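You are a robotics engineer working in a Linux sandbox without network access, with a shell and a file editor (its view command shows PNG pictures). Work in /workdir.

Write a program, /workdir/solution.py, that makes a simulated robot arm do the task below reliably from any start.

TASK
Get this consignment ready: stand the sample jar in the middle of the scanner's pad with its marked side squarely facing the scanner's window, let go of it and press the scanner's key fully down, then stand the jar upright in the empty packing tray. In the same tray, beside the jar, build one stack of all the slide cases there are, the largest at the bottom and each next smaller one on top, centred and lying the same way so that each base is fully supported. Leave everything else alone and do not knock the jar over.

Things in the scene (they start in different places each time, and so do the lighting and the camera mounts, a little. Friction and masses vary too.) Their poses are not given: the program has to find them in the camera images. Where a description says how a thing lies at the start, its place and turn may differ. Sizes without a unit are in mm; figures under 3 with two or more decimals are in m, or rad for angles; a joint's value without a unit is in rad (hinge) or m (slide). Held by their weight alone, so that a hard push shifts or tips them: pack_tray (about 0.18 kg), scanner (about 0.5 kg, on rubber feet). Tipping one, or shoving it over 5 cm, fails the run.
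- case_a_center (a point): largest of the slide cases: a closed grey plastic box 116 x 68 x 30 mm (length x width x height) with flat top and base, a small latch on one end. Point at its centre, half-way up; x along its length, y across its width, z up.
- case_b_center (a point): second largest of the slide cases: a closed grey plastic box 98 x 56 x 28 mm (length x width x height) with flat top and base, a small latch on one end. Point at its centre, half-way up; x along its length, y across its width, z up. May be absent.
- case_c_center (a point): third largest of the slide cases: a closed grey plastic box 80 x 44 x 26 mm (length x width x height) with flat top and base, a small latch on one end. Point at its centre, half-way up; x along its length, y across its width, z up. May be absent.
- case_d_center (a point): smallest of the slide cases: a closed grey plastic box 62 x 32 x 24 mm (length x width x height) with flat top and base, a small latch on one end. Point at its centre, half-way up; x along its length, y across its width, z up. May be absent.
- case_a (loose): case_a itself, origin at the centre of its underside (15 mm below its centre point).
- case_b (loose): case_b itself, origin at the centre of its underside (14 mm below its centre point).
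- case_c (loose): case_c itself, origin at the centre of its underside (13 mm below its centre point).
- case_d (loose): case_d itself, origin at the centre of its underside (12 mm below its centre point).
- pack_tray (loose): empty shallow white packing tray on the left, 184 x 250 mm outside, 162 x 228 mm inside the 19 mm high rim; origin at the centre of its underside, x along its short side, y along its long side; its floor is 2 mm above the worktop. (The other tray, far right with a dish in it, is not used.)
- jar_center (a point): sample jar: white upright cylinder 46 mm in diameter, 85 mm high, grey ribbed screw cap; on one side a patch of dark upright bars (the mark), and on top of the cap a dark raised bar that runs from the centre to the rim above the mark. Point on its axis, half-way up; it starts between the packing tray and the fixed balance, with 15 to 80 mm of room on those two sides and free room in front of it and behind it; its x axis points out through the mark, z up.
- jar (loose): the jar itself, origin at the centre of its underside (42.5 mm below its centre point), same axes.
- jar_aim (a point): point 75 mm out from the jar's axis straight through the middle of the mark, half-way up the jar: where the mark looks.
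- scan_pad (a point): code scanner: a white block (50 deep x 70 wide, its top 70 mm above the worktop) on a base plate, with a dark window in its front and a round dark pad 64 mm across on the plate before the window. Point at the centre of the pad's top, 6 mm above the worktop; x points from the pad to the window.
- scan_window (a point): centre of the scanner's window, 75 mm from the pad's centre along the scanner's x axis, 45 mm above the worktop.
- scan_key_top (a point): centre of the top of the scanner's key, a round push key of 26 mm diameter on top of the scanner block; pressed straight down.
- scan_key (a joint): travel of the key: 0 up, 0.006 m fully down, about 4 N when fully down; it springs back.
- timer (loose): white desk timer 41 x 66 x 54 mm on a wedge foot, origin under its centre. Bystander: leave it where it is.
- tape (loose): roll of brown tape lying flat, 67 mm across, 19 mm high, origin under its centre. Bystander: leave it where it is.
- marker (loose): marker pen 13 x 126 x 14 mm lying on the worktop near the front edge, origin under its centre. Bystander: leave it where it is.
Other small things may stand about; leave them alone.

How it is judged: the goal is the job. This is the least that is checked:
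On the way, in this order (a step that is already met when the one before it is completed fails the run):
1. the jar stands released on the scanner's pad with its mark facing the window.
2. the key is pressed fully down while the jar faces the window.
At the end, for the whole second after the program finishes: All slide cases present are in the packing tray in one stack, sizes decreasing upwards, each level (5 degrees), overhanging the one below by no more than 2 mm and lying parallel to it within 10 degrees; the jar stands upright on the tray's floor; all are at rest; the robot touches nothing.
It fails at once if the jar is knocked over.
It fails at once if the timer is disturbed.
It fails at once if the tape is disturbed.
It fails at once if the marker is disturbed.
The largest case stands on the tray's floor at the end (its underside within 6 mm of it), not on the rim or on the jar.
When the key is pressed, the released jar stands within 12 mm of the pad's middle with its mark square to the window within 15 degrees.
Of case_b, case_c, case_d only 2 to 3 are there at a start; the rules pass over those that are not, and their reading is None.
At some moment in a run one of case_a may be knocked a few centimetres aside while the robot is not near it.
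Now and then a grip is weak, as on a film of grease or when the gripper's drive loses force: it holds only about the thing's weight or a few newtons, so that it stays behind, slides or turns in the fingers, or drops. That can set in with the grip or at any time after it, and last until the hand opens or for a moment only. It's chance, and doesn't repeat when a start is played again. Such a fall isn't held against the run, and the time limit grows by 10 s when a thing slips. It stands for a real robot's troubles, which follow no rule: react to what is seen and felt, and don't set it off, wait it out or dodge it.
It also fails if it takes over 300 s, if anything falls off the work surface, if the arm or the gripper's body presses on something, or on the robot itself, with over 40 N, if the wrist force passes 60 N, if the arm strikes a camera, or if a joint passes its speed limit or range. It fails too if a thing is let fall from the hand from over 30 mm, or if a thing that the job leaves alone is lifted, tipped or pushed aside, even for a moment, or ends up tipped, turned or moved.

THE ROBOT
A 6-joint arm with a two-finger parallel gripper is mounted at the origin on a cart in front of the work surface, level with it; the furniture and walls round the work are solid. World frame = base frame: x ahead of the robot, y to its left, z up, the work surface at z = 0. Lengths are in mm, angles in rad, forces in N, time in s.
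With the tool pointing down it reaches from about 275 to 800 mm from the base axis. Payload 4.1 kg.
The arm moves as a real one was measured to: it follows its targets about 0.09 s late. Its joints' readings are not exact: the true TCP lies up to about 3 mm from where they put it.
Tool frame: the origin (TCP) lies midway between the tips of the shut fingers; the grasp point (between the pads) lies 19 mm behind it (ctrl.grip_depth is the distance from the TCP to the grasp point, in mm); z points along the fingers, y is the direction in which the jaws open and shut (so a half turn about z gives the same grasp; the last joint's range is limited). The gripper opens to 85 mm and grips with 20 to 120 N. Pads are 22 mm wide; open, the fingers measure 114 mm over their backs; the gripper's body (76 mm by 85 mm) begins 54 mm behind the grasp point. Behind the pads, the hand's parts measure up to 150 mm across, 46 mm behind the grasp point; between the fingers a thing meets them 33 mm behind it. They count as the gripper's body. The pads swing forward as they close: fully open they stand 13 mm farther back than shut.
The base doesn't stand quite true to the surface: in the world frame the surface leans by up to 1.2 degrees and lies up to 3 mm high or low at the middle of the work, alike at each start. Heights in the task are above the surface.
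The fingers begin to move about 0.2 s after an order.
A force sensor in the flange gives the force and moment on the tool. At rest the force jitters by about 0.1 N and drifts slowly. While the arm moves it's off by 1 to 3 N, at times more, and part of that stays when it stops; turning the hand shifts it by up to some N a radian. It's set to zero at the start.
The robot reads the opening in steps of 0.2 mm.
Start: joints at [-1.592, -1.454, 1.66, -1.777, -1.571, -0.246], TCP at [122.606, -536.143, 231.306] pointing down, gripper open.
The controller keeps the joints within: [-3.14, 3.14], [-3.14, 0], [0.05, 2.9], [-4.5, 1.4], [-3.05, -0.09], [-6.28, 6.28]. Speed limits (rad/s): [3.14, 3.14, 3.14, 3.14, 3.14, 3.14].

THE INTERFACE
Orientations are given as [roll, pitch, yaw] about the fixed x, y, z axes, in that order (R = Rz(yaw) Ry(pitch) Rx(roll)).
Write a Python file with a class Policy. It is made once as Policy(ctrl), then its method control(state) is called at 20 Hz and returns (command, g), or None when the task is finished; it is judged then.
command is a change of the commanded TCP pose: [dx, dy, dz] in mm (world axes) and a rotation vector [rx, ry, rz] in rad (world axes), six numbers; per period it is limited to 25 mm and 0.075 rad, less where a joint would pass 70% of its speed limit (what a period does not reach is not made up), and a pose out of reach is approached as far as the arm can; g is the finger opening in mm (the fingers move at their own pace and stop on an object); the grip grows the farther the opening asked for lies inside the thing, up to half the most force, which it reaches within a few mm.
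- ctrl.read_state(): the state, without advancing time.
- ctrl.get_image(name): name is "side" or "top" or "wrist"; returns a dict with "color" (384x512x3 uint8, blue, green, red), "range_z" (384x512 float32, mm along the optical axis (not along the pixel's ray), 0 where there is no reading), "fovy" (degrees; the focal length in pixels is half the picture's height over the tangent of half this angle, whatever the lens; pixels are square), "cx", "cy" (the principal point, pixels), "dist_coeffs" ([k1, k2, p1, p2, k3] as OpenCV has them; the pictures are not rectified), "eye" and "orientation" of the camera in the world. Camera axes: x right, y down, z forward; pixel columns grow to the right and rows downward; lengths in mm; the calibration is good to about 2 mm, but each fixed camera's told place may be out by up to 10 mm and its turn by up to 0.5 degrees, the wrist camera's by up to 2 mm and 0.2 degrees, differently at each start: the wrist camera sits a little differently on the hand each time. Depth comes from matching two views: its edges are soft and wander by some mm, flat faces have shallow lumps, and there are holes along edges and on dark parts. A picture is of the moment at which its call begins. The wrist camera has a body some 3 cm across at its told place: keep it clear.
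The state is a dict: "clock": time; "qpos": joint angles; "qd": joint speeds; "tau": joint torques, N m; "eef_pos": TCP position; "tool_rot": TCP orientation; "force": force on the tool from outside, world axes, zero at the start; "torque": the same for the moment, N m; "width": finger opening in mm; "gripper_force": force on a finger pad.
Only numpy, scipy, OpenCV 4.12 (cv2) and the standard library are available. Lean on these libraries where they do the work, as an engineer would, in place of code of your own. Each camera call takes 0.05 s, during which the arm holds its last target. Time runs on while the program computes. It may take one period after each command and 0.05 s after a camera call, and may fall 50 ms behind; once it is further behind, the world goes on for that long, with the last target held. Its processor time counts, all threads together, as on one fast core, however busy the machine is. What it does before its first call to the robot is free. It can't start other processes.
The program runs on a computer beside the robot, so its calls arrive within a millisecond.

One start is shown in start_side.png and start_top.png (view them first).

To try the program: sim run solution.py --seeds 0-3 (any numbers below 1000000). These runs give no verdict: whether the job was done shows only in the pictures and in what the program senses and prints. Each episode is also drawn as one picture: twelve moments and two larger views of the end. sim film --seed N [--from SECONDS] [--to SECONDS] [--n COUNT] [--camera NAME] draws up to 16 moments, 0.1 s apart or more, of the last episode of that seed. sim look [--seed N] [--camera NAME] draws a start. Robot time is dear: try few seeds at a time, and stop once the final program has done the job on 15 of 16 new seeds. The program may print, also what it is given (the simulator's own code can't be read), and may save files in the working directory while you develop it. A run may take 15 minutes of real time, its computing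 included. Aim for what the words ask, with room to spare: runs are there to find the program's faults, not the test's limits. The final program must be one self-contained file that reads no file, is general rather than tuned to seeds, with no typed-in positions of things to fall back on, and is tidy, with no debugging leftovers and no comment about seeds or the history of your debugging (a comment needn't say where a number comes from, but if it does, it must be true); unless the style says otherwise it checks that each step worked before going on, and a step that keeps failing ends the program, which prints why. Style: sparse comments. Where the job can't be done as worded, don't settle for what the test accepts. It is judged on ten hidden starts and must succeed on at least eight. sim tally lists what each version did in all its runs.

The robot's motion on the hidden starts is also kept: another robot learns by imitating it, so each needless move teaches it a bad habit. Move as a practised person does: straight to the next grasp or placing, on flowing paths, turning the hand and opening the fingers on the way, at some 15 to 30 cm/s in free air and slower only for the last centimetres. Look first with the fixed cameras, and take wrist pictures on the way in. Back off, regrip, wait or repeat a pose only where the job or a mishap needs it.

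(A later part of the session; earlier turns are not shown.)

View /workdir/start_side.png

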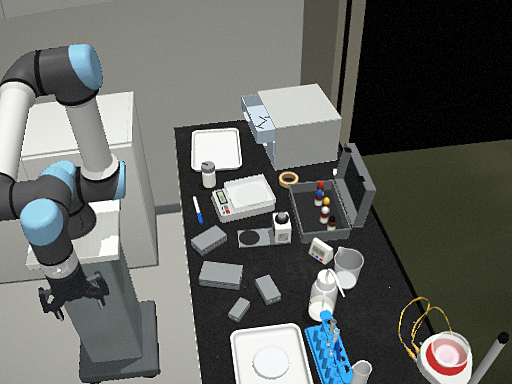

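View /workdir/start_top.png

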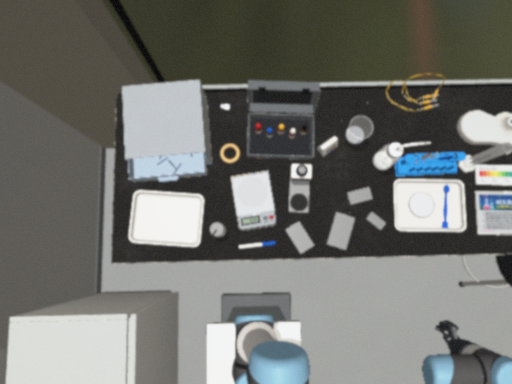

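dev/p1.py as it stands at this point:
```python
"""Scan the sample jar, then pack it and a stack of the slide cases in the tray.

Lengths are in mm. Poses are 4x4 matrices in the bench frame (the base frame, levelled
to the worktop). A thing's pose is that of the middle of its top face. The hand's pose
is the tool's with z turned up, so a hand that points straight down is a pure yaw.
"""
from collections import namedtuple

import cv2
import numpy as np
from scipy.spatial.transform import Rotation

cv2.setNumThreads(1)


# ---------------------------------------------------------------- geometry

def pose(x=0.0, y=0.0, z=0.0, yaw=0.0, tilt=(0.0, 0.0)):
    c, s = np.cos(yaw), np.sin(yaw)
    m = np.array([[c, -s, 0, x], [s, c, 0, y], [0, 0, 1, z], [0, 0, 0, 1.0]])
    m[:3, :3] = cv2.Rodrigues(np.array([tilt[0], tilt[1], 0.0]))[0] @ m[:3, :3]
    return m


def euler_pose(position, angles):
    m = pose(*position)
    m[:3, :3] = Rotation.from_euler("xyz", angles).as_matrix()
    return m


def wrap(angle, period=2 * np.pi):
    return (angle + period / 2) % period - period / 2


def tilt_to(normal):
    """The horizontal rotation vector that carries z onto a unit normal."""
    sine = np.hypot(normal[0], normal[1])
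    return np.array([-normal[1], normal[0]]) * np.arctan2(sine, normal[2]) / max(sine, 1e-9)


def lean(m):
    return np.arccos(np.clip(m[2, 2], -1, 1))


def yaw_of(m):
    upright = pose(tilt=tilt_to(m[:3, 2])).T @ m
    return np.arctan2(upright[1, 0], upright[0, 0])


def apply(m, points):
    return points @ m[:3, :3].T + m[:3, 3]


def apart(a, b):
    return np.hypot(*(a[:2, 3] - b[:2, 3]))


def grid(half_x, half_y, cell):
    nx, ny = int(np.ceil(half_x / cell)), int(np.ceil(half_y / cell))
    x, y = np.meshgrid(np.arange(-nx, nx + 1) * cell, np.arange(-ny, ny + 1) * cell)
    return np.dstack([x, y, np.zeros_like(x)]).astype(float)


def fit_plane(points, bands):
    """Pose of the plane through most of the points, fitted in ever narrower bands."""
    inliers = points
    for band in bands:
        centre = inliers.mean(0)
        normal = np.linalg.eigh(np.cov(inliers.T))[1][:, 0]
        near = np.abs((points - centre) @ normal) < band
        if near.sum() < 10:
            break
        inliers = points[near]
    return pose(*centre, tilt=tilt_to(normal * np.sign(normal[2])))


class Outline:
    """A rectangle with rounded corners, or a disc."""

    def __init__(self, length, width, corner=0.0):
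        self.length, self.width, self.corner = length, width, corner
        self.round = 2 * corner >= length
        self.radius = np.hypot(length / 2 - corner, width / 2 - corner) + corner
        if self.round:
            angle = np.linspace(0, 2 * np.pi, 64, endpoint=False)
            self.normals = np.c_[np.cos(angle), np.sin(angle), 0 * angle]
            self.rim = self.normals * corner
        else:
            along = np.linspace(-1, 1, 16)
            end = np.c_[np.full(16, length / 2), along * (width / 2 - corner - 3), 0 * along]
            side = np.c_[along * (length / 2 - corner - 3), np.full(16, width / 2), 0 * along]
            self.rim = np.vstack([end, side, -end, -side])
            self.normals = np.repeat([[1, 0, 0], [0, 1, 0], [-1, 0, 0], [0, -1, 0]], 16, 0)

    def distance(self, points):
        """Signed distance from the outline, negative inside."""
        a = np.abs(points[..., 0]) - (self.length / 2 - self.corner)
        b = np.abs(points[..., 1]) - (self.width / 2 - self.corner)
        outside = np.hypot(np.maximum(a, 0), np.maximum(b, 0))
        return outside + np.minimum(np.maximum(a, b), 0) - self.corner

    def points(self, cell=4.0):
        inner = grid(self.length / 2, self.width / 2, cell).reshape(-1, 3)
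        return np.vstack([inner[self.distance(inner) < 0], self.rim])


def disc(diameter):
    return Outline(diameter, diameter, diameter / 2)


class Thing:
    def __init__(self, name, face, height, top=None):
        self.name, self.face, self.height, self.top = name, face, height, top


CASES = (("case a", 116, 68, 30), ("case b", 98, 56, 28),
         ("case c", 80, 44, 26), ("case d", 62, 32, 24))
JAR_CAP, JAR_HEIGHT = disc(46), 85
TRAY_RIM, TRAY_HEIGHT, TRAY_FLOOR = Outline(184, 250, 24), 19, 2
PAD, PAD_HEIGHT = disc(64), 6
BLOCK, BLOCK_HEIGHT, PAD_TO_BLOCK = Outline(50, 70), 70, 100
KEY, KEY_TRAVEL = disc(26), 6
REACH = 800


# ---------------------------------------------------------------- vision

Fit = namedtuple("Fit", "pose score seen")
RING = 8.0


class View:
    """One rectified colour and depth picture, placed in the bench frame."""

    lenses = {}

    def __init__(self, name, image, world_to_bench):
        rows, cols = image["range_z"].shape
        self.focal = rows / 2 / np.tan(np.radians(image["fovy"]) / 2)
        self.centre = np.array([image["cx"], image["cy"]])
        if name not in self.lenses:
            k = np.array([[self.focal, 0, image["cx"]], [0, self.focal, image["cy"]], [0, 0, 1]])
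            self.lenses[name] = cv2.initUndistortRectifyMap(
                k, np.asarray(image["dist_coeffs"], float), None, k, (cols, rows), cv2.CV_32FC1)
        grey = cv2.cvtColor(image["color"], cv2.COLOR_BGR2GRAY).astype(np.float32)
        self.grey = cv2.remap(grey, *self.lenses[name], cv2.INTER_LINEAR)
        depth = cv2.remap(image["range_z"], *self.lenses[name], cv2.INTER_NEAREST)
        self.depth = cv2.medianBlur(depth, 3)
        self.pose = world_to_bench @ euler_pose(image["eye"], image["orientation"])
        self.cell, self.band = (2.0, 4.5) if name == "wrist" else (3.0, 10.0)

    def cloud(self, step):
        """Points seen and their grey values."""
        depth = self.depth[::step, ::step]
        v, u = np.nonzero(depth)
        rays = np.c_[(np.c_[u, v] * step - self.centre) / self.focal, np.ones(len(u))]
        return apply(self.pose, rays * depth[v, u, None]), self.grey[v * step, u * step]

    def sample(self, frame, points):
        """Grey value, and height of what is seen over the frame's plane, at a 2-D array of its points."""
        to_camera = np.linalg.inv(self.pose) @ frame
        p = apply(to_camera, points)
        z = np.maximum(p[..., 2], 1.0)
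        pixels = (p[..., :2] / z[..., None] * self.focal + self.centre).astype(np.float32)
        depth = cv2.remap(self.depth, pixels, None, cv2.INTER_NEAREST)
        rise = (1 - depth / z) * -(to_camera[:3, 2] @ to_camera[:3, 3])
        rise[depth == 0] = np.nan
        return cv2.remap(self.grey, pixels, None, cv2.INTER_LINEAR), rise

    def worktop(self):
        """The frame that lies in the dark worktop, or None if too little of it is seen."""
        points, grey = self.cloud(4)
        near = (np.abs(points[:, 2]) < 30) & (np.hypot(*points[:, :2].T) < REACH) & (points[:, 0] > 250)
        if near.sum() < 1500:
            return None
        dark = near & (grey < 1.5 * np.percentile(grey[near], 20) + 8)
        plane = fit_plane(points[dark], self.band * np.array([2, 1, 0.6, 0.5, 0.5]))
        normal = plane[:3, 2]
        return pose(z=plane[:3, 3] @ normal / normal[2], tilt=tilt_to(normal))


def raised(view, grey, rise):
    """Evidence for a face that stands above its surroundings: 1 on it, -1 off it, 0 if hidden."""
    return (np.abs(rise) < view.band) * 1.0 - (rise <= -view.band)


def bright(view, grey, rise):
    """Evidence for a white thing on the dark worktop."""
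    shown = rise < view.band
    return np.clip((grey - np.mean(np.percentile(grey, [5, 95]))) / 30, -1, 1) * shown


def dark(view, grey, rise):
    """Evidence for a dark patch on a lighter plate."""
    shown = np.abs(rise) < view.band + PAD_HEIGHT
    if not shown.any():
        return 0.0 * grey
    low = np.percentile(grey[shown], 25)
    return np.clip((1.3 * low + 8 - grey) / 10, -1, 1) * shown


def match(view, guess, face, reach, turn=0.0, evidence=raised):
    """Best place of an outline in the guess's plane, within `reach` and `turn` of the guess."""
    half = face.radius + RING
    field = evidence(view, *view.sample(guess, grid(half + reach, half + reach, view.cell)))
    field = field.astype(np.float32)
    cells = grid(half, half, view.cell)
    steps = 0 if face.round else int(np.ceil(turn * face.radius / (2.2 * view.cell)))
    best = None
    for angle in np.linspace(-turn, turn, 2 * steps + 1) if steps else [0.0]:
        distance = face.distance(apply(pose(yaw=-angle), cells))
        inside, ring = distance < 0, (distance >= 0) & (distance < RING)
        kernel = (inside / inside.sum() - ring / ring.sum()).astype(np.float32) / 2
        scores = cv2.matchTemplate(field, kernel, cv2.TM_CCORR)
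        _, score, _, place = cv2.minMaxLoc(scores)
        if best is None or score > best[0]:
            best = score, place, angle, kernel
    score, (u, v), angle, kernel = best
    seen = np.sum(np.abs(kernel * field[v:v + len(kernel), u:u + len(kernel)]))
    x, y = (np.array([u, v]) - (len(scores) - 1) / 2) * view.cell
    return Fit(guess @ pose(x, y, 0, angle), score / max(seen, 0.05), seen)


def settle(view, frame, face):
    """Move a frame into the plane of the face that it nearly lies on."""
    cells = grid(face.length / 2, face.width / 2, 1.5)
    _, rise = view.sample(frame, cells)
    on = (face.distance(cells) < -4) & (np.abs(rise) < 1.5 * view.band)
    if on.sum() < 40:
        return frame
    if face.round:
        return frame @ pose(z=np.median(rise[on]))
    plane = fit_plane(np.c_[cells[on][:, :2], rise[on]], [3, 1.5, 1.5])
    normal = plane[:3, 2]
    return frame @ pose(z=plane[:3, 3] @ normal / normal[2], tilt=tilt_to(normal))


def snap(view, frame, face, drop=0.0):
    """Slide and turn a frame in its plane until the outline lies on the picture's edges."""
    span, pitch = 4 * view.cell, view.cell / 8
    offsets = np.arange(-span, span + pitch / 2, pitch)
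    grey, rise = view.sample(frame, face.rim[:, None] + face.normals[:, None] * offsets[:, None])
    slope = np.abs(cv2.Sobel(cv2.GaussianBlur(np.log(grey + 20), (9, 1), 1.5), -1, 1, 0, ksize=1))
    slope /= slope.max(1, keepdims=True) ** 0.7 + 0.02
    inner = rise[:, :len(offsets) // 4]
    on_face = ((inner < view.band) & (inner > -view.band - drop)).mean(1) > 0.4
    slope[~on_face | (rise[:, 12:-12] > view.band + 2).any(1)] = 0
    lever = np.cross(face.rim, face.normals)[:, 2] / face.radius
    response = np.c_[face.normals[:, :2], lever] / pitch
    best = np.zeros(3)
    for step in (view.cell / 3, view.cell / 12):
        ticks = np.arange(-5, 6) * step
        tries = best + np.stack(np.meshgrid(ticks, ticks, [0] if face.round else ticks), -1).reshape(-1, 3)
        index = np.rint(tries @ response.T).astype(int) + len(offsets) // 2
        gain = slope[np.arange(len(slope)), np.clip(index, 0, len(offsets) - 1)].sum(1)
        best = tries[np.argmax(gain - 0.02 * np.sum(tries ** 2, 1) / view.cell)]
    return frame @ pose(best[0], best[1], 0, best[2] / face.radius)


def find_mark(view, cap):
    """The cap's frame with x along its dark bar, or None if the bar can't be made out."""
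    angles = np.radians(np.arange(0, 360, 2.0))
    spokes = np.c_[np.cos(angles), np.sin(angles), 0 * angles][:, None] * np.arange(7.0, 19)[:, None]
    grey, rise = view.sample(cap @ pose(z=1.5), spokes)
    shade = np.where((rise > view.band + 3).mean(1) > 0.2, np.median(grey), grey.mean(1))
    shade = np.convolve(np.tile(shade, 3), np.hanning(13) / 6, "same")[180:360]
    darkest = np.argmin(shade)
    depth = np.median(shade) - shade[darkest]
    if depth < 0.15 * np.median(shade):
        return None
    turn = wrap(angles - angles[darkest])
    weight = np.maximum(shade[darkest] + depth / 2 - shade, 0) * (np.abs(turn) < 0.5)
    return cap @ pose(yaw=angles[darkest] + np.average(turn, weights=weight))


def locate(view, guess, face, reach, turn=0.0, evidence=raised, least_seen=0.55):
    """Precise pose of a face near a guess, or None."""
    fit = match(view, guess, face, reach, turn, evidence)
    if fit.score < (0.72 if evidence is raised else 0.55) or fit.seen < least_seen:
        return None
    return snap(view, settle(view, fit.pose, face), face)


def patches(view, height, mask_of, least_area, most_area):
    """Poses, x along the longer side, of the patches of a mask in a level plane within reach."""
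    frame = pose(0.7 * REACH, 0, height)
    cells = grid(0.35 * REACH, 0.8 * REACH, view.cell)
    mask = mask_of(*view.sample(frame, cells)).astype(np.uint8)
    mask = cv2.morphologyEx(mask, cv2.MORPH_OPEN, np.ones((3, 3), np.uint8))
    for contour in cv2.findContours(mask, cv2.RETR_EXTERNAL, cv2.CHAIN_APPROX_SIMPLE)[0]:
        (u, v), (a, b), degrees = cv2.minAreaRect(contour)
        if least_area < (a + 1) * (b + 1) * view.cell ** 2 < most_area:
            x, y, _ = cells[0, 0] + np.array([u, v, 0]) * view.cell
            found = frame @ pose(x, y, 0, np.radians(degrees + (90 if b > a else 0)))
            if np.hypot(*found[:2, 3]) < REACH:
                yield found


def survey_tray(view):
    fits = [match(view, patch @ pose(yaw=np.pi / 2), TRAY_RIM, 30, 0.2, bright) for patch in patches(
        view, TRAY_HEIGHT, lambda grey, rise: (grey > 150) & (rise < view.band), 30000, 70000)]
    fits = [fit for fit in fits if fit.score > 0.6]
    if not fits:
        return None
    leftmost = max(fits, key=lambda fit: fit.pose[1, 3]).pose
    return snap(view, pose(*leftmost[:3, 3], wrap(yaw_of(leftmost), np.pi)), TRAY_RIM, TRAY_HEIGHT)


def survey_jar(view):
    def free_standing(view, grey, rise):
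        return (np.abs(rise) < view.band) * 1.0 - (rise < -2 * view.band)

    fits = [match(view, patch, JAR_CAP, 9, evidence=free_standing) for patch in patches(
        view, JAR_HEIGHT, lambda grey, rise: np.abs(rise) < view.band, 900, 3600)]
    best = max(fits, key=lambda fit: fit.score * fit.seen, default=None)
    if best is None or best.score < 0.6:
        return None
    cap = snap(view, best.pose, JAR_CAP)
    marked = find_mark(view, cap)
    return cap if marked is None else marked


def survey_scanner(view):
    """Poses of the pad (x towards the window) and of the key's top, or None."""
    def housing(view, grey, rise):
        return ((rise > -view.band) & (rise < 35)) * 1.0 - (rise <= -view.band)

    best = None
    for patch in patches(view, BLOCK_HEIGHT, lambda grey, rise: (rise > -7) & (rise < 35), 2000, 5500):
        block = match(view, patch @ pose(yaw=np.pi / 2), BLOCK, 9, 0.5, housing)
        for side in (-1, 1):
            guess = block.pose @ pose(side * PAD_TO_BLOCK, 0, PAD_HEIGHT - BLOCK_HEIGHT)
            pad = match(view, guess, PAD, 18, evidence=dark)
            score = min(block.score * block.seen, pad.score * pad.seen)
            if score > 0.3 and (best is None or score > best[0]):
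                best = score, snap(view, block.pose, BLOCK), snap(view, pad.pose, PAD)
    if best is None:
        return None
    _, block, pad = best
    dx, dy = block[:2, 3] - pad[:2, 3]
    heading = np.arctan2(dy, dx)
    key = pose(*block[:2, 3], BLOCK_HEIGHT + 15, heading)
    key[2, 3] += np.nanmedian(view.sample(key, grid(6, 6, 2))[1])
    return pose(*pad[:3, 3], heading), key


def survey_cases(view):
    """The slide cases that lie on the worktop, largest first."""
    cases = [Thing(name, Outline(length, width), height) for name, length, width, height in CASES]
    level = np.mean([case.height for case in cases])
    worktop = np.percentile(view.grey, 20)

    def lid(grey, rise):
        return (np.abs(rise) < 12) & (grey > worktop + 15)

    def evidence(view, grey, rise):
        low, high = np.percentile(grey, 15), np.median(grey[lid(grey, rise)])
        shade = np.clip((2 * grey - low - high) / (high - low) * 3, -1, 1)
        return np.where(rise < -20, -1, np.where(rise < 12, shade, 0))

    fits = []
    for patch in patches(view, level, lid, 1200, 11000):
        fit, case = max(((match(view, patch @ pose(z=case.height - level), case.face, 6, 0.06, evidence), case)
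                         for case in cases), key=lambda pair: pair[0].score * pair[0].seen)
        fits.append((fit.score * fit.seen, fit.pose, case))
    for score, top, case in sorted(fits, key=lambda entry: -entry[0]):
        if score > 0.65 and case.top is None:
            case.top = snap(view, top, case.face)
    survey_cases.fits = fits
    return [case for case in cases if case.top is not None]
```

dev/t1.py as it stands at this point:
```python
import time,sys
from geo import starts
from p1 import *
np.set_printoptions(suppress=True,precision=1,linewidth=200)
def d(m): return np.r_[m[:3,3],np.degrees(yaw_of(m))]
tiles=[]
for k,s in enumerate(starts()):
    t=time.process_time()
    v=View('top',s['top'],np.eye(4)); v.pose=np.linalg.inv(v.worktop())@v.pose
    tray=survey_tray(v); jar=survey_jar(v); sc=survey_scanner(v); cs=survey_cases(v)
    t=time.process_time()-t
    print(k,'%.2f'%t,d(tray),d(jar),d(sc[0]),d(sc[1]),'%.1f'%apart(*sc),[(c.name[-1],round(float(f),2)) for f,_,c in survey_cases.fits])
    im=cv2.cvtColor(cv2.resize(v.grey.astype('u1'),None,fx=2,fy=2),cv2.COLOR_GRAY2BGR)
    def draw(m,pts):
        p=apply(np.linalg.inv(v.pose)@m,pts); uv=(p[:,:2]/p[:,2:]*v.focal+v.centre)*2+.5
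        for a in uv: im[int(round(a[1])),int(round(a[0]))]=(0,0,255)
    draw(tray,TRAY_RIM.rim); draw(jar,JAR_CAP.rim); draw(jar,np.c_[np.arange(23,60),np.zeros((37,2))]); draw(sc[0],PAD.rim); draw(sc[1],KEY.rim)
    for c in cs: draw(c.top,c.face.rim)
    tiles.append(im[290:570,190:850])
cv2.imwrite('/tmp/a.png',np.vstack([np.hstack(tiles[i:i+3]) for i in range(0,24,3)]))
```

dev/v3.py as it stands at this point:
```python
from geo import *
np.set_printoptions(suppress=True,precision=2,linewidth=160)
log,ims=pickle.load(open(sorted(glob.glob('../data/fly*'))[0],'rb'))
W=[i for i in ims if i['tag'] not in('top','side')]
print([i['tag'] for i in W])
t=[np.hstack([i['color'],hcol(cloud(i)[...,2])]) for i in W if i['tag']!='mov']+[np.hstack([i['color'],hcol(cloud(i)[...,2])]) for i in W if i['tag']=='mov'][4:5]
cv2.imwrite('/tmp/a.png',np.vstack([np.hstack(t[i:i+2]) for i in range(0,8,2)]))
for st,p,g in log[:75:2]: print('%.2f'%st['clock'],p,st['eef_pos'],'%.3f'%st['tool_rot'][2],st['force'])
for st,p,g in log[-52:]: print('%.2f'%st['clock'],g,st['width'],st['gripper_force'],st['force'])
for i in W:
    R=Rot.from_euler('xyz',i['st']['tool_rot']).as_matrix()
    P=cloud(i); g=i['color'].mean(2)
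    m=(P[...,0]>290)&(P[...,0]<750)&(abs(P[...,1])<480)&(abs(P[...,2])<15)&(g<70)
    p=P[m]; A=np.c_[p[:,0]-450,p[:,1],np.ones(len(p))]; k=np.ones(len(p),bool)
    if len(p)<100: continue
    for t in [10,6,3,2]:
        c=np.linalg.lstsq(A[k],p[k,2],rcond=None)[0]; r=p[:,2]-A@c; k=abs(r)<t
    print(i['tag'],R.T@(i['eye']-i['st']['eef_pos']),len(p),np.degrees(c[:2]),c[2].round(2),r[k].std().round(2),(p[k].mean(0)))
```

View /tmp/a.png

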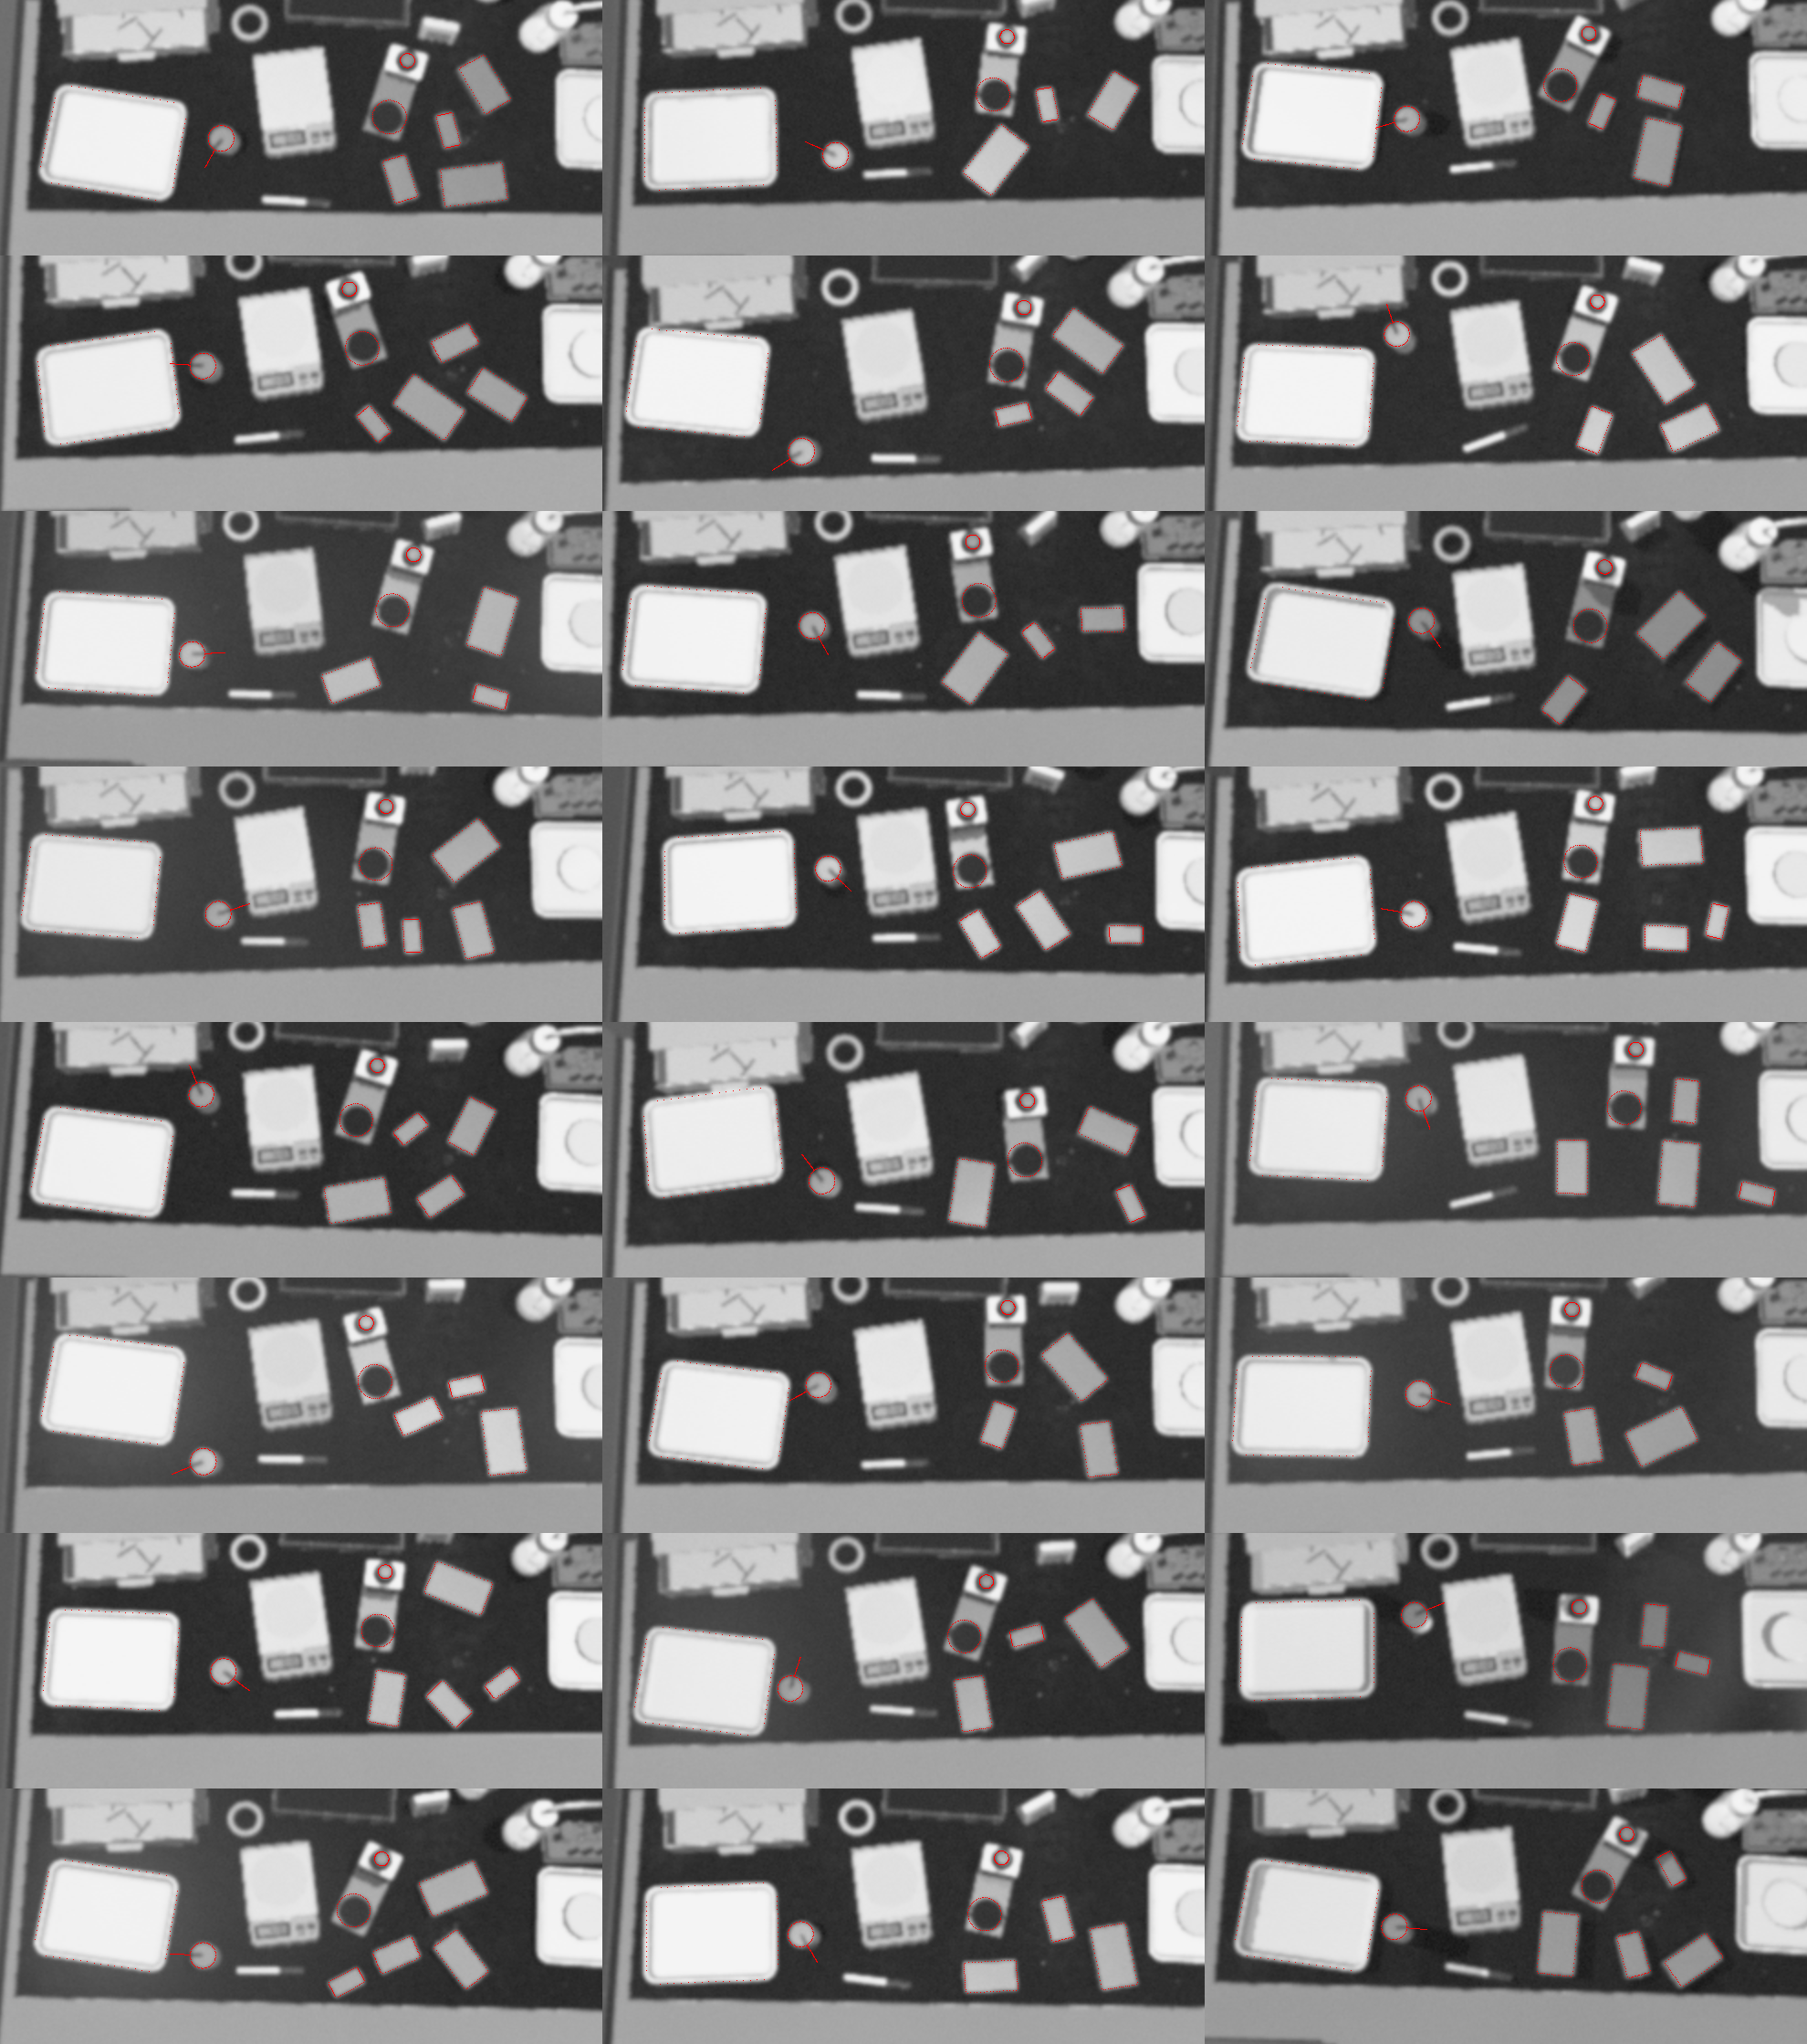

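```bash
cd /workdir/dev; python3 - <<'E'
s=open('p1.py').read()
s=s.replace("cv2.GaussianBlur(np.log(grey + 20), (9, 1), 1.5)","cv2.GaussianBlur(grey / 100, (9, 1), 1.5)")
s=s.replace("case.face, 6, 0.06, evidence","case.face, 6, 0.15, evidence")
s=s.replace("    survey_cases.fits = fits\n","")
open('p1.py','w').write(s)
s=open('t1.py').read()
s=s.replace("[(c.name[-1],round(float(f),2)) for f,_,c in survey_cases.fits]","[c.name[-1] for c in cs]")
open('t1.py','w').write(s)
E
python3 t1.py
cat > t2.py <<'E'
import time,sys,pickle,glob
from p1 import *
np.set_printoptions(suppress=True,precision=1,linewidth=200)
def d(m): return None if m is None else np.r_[m[:3,3],np.degrees([yaw_of(m),lean(m)])]
for f in sorted(glob.glob('../data/fly*')):
    log,ims=pickle.load(open(f,'rb'))
    v=View('top',ims[0],np.eye(4)); v.pose=np.linalg.inv(v.worktop())@v.pose
    tray=survey_tray(v); jar=survey_jar(v); sc=survey_scanner(v); cs=survey_cases(v)
    W=[i for i in ims if i['tag'] not in('top','side')]
    B=np.linalg.inv(View('wrist',W[4],np.eye(4)).worktop())
    for name,top,face,ev in [('jar',jar,JAR_CAP,raised),('pad',sc[0],PAD,dark)]+[(c.name,c.top,c.face,raised) for c in cs]:
        print(name,d(top))
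        for i in W:
            t=time.process_time()
            w=View('wrist',i,B); m=match(w,top,face,30,0.3,ev); r=locate(w,top,face,30,.3,ev)
            if r is not None and name=='jar': r=find_mark(w,r)
            if m.seen>.3: print('   ',i['tag'],'%.2f %.2f'%(m.score,m.seen),d(m.pose),d(r),'%.3f'%(time.process_time()-t))
E
python3 t2.py
```

```text
0 0.11 [498.2 329.4  19.   -8.8] [499.2 118.8  85.  143.7] [ 546.2 -184.2    6.   -17.3] [ 640.2 -213.6   91.6  -17.3] 98.5 ['a', 'b', 'c', 'd']
1 0.09 [486.4 330.1  19.    1.8] [448.8  84.8  85.   65.1] [ 564.7 -212.9    6.    -9.2] [ 660.8 -228.5   88.9   -9.2] 97.3 ['a', 'b', 'd']
2 0.09 [543.2 338.4  19.   -7. ] [524.5 148.5  85.  103.5] [ 584.8 -143.8    6.   -27. ] [ 672.1 -188.3   89.7  -27. ] 98.0 ['a', 'c', 'd']
3 0.10 [485.6 327.8  19.    7.8] [515.5 141.5  85.   84.1] [ 551.8 -149.8    6.    16.1] [ 649.8 -121.6   89.9   16.1] 102.0 ['a', 'b', 'c', 'd']
4 0.12 [541.1 344.2  19.   -7.3] [405.  142.2  85.  118.8] [ 552.9 -241.     6.   -12. ] [ 648.1 -261.3   89.4  -12. ] 97.4 ['a', 'c', 'd']
5 0.12 [499.5 346.4  19.   -3.7] [600.7 162.6  85.   19.3] [ 561.1 -173.3    6.   -20.8] [ 653.3 -208.3   93.6  -20.8] 98.6 ['a', 'b', 'c']
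6 0.10 [480.  324.2  19.   -1.9] [459.  148.   85.  -84.5] [ 556.8 -221.5    6.   -16.5] [ 651.1 -249.5   89.   -16.5] 98.3 ['a', 'b', 'd']
7 0.11 [505.3 328.6  19.   -4.4] [ 521.8  104.2   85.  -155.5] [ 572.6 -199.3    6.    10.1] [ 669.1 -182.1   88.5   10.1] 98.0 ['a', 'c', 'd']
8 0.10 [514.9 315.1  19.   -8.2] [ 542.   118.2   85.  -141.2] [ 548.3 -188.6    6.   -13.2] [ 645.2 -211.2   89.3  -13.2] 99.5 ['a', 'b', 'c']
9 0.11 [531.3 348.4  19.   -6.2] [467.  100.5  85.  -71.6] [ 560.3 -194.     6.   -10.5] [ 656.9 -212.    88.7  -10.5] 98.2 ['a', 'b', 'c', 'd']
10 0.12 [538.8 317.5  19.    4.9] [ 555.8  119.8   85.  -131.3] [ 570.2 -147.     6.     7.6] [ 667.5 -134.1   89.9    7.6] 98.2 ['a', 'b', 'c', 'd']
11 0.10 [495.2 332.2  19.    4.8] [477.2 121.2  85.   76.4] [ 574.1 -197.3    6.   -10. ] [ 670.6 -214.3   93.2  -10. ] 98.0 ['a', 'b', 'c', 'd']
12 0.11 [480.1 339.3  19.   -6.2] [602.8 146.8  85.   26.7] [ 570.5 -144.6    6.   -18.5] [ 664.2 -175.9   89.3  -18.5] 98.8 ['a', 'b', 'c', 'd']
13 0.09 [548.7 335.9  19.    6. ] [464.2 120.   85.   36.7] [ 502.  -254.7    6.     4.2] [ 601.  -247.3   89.     4.2] 99.3 ['a', 'b', 'd']
14 0.10 [548.4 331.1  19.   -4.1] [ 592.5  132.2   85.  -163. ] [ 576.1 -252.8    6.    -4.4] [ 673.2 -260.2   86.7   -4.4] 97.4 ['a', 'b', 'c', 'd']
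15 0.08 [542.5 328.8  19.   -7.8] [405.2 147.2  85.  111.8] [ 554.7 -162.4    6.    12.1] [ 650.3 -142.    89.9   12.1] 97.7 ['a', 'c', 'd']
16 0.09 [498.2 335.9  19.   -7.1] [543.5 137.2  85.  115.4] [ 587.5 -211.4    6.     0.1] [ 684.  -211.2   90.5    0.1] 96.5 ['a', 'b', 'c']
17 0.10 [495.  352.7  19.   -1.9] [ 506.5  127.8   85.  -109.5] [ 554.8 -136.8    6.    -5.7] [ 652.4 -146.5   88.8   -5.7] 98.1 ['a', 'b', 'd']
18 0.11 [501.1 328.5  19.   -2.9] [ 471.5  103.8   85.  -127.1] [ 555.5 -177.5    6.    -8.9] [ 653.  -192.8   92.3   -8.9] 98.7 ['a', 'b', 'c', 'd']
19 0.10 [488.3 353.3  19.   -7.5] [467.2 178.   85.  -16.5] [ 566.9 -148.1    6.   -21.2] [ 658.3 -183.5   90.5  -21.2] 98.0 ['a', 'b', 'd']
20 0.08 [533.  315.5  19.    0.5] [585.  105.8  85.  -62.2] [ 496.2 -182.     6.    -6.4] [ 593.7 -193.    93.1   -6.4] 98.2 ['a', 'c', 'd']
21 0.10 [528.4 327.9  19.   -7.2] [453.8 133.   85.   87.4] [ 548.9 -142.     6.   -26.7] [ 636.  -185.8   91.1  -26.7] 97.5 ['a', 'b', 'c', 'd']
22 0.09 [489.  333.3  19.    2.5] [ 484.   149.2   85.  -152.3] [ 530.8 -193.9    6.   -13.6] [ 626.1 -217.    92.2  -13.6] 98.1 ['a', 'b', 'c']
23 0.10 [497.3 312.5  19.   -7.1] [473.2 137.   85.  -92.3] [ 564.8 -240.     6.   -26.3] [ 652.2 -283.1   87.8  -26.3] 97.5 ['a', 'b', 'c', 'd']
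jar [515.5 141.5  85.   84.1   0. ]
    mov 0.93 0.98 [520.2 128.9  85.   84.1   0. ] [521.9 130.6  84.8  86.1   0. ] 0.004
    mov 0.90 0.99 [522.4 130.7  85.   84.1   0. ] [522.  131.1  84.8  83.1   0. ] 0.004
    rest 0.91 0.91 [522.6 132.7  85.   84.1   0. ] [522.4 131.7  84.8  84.    0. ] 0.004
    rest 0.94 0.99 [522.2 128.7  85.   84.1   0. ] [524.3 130.7  85.   84.6   0. ] 0.004
pad [ 551.8 -149.8    6.    16.1    0. ]
    rest 0.80 0.33 [ 564.  -163.     6.    16.1    0. ] None 0.003
    rest 0.76 0.90 [ 565.9 -162.4    6.    16.1    0. ] [ 564.1 -162.1    6.4   16.1    0. ] 0.004
    mov 0.77 0.91 [ 565.3 -160.5    6.    16.1    0. ] [ 564.2 -161.9    6.2   16.1    0. ] 0.004
    mov 0.78 0.88 [ 565.3 -160.5    6.    16.1    0. ] [ 565.1 -160.9    5.9   16.1    0. ] 0.004
    mov 0.34 0.37 [ 520.5 -127.6    6.    16.1    0. ] None 0.003
case a [ 436.6 -267.5   30.    52.8    0. ]
    mov 0.94 0.85 [ 441.4 -281.1   30.    52.8    0. ] [ 442.9 -278.5   30.3   53.8    0.2] 0.020
    mov 0.93 1.00 [ 443.8 -277.9   30.    52.8    0. ] [ 443.3 -279.1   30.3   53.7    0.2] 0.020
    rest 0.95 1.00 [ 442.6 -279.5   30.    52.8    0. ] [ 443.6 -279.    30.3   53.7    0.1] 0.021
    rest 0.92 1.00 [ 445.4 -279.1   30.    56.2    0. ] [ 445.  -279.1   29.9   53.8    0.3] 0.020
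    mov 0.92 1.00 [ 446.6 -277.6   30.    56.2    0. ] [ 445.2 -278.7   29.8   54.     0.2] 0.021
case b [ 456.9 -395.8   28.    55.5    0. ]
    mov 0.98 0.60 [ 462.9 -404.8   28.    55.5    0. ] [ 465.6 -406.1   28.5   56.3    0.4] 0.016
    mov 0.93 0.93 [ 464.5 -405.9   28.    55.5    0. ] [ 465.5 -406.    28.3   56.     0.1] 0.016
    rest 0.92 1.00 [ 465.7 -404.3   28.    55.5    0. ] [ 465.7 -405.9   28.3   56.3    0.1] 0.016
    rest 0.92 0.45 [ 467.9 -401.    28.    55.5    0. ] None 0.013
case c [ 555.9 -321.3   26.   115.5    0. ]
    rest 0.80 0.30 [ 558.4 -331.2   26.   106.9    0. ] None 0.012
    rest 0.88 0.96 [ 566.5 -329.5   26.   115.5    0. ] [ 565.7 -331.4   26.   114.7    0.1] 0.014
    mov 0.93 0.54 [ 564.8 -325.9   26.   115.5    0. ] None 0.012
case d [ 409.4 -165.    24.    40.5    0. ]
    mov 0.94 0.68 [ 413.9 -179.5   24.    40.5    0. ] [ 412.6 -178.3   24.2   40.     0.5] 0.011
    mov 0.88 1.00 [ 416.9 -176.9   24.    40.5    0. ] [ 416.3 -175.9   24.2   40.2    0.4] 0.011
    rest 0.90 1.00 [ 416.9 -176.9   24.    40.5    0. ] [ 416.9 -175.9   24.2   40.2    0.3] 0.011
    rest 0.95 0.99 [ 420.  -174.3   24.    40.5    0. ] [ 418.  -176.4   23.9   40.2    0.4] 0.011
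    mov 0.97 0.91 [ 420.  -174.3   24.    40.5    0. ] [ 417.7 -176.3   23.7   40.     0.6] 0.010
    mov 0.91 1.00 [ 418.7 -172.8   24.    40.5    0. ] [ 418.6 -175.3   23.5   40.     0.6] 0.011
jar [499.2 118.8  85.  143.7   0. ]
    mov 0.93 0.48 [490.1 113.1  85.  143.7   0. ] None 0.002
    mov 0.93 0.99 [490.9 117.5  85.  143.7   0. ] [491.5 118.   84.8 142.5   0. ] 0.004
    mov 0.93 0.99 [492.  119.1  85.  143.7   0. ] [492.1 118.6  84.4 141.    0. ] 0.004
    rest 0.95 0.98 [492.  119.1  85.  143.7   0. ] [492.4 119.3  84.2 142.8   0. ] 0.004
    rest 0.96 0.99 [492.  119.1  85.  143.7   0. ] [492.6 120.1  84.7 142.6   0. ] 0.004
pad [ 546.2 -184.2    6.   -17.3    0. ]
    mov 0.84 0.49 [ 542.4 -183.     6.   -17.3    0. ] None 0.003
    rest 0.82 0.58 [ 542.4 -183.     6.   -17.3    0. ] [ 540.8 -183.5    6.8  -17.3    0. ] 0.004
    rest 0.74 0.82 [ 544.3 -183.6    6.   -17.3    0. ] [ 542.1 -183.3    6.5  -17.3    0. ] 0.004
    mov 0.78 0.83 [ 544.3 -183.6    6.   -17.3    0. ] [ 542.4 -183.     6.2  -17.3    0. ] 0.004
    mov 0.81 0.88 [ 544.9 -181.7    6.   -17.3    0. ] [ 543.  -182.1    5.5  -17.3    0. ] 0.004
case a [ 418.5 -339.2   30.    96.8    0. ]
    mov 0.89 0.63 [ 410.6 -340.2   30.   100.2    0. ] [ 414.3 -338.1   31.7   97.6    0.4] 0.020
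    mov 0.90 0.95 [ 414.6 -339.7   30.   100.2    0. ] [ 414.8 -339.3   31.1   97.5    0.2] 0.022
    mov 0.92 0.99 [ 416.5 -339.5   30.    96.8    0. ] [ 415.8 -340.    30.8   97.5    0.1] 0.022
    rest 0.92 0.99 [ 416.5 -339.5   30.    96.8    0. ] [ 416.3 -340.3   30.7   97.3    0.1] 0.021
    rest 0.91 0.97 [ 418.5 -339.2   30.   100.2    0. ] [ 417.8 -340.7   29.9   97.5    0.3] 0.020
    mov 0.92 0.65 [ 420.3 -337.    30.   100.2    0. ] [ 418.4 -340.9   29.7   97.8    0.4] 0.020
case b [ 605.8 -365.4   28.    29.8    0. ]
    rest 0.97 0.43 [ 601.1 -361.2   28.    29.8    0. ] None 0.014
case c [ 428.6 -204.7   26.    16.4    0. ]
    mov 0.86 0.77 [ 419.  -207.5   26.    20.7    0. ] [ 422.6 -205.3   27.    17.8    0.3] 0.014
    mov 0.88 1.00 [ 422.8 -206.4   26.    20.7    0. ] [ 423.8 -206.2   26.6   18.     0.4] 0.014
    rest 0.92 1.00 [ 423.4 -208.3   26.    16.4    0. ] [ 424.  -206.8   26.6   17.6    0.2] 0.015
    rest 0.95 0.86 [ 426.7 -205.3   26.    16.4    0. ] [ 425.4 -206.4   25.9   17.4    0.4] 0.014
    mov 0.93 0.92 [ 426.7 -205.3   26.    20.7    0. ] [ 426.  -206.3   25.7   18.     0.5] 0.014
    mov 0.89 1.00 [ 428.  -202.8   26.    20.7    0. ] [ 426.6 -205.7   25.3   17.8    0.2] 0.014
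case d [ 519.3 -296.6   24.    12.5    0. ]
    mov 0.92 0.63 [ 513.5 -297.9   24.    12.5    0. ] [ 515.9 -295.1   25.3   16.1    0.8] 0.011
    mov 0.82 0.68 [ 509.6 -298.8   24.    18.3    0. ] [ 512.1 -297.4   24.6   16.1    0.6] 0.010
    rest 0.89 0.92 [ 515.4 -297.5   24.    12.5    0. ] [ 514.1 -297.1   24.5   15.     0.3] 0.010
    rest 0.91 1.00 [ 518.9 -294.6   24.    18.3    0. ] [ 518.8 -296.6   23.9   15.3    0.5] 0.010
    mov 0.88 1.00 [ 518.9 -294.6   24.    18.3    0. ] [ 519.  -296.2   23.7   15.8    0.6] 0.010
```

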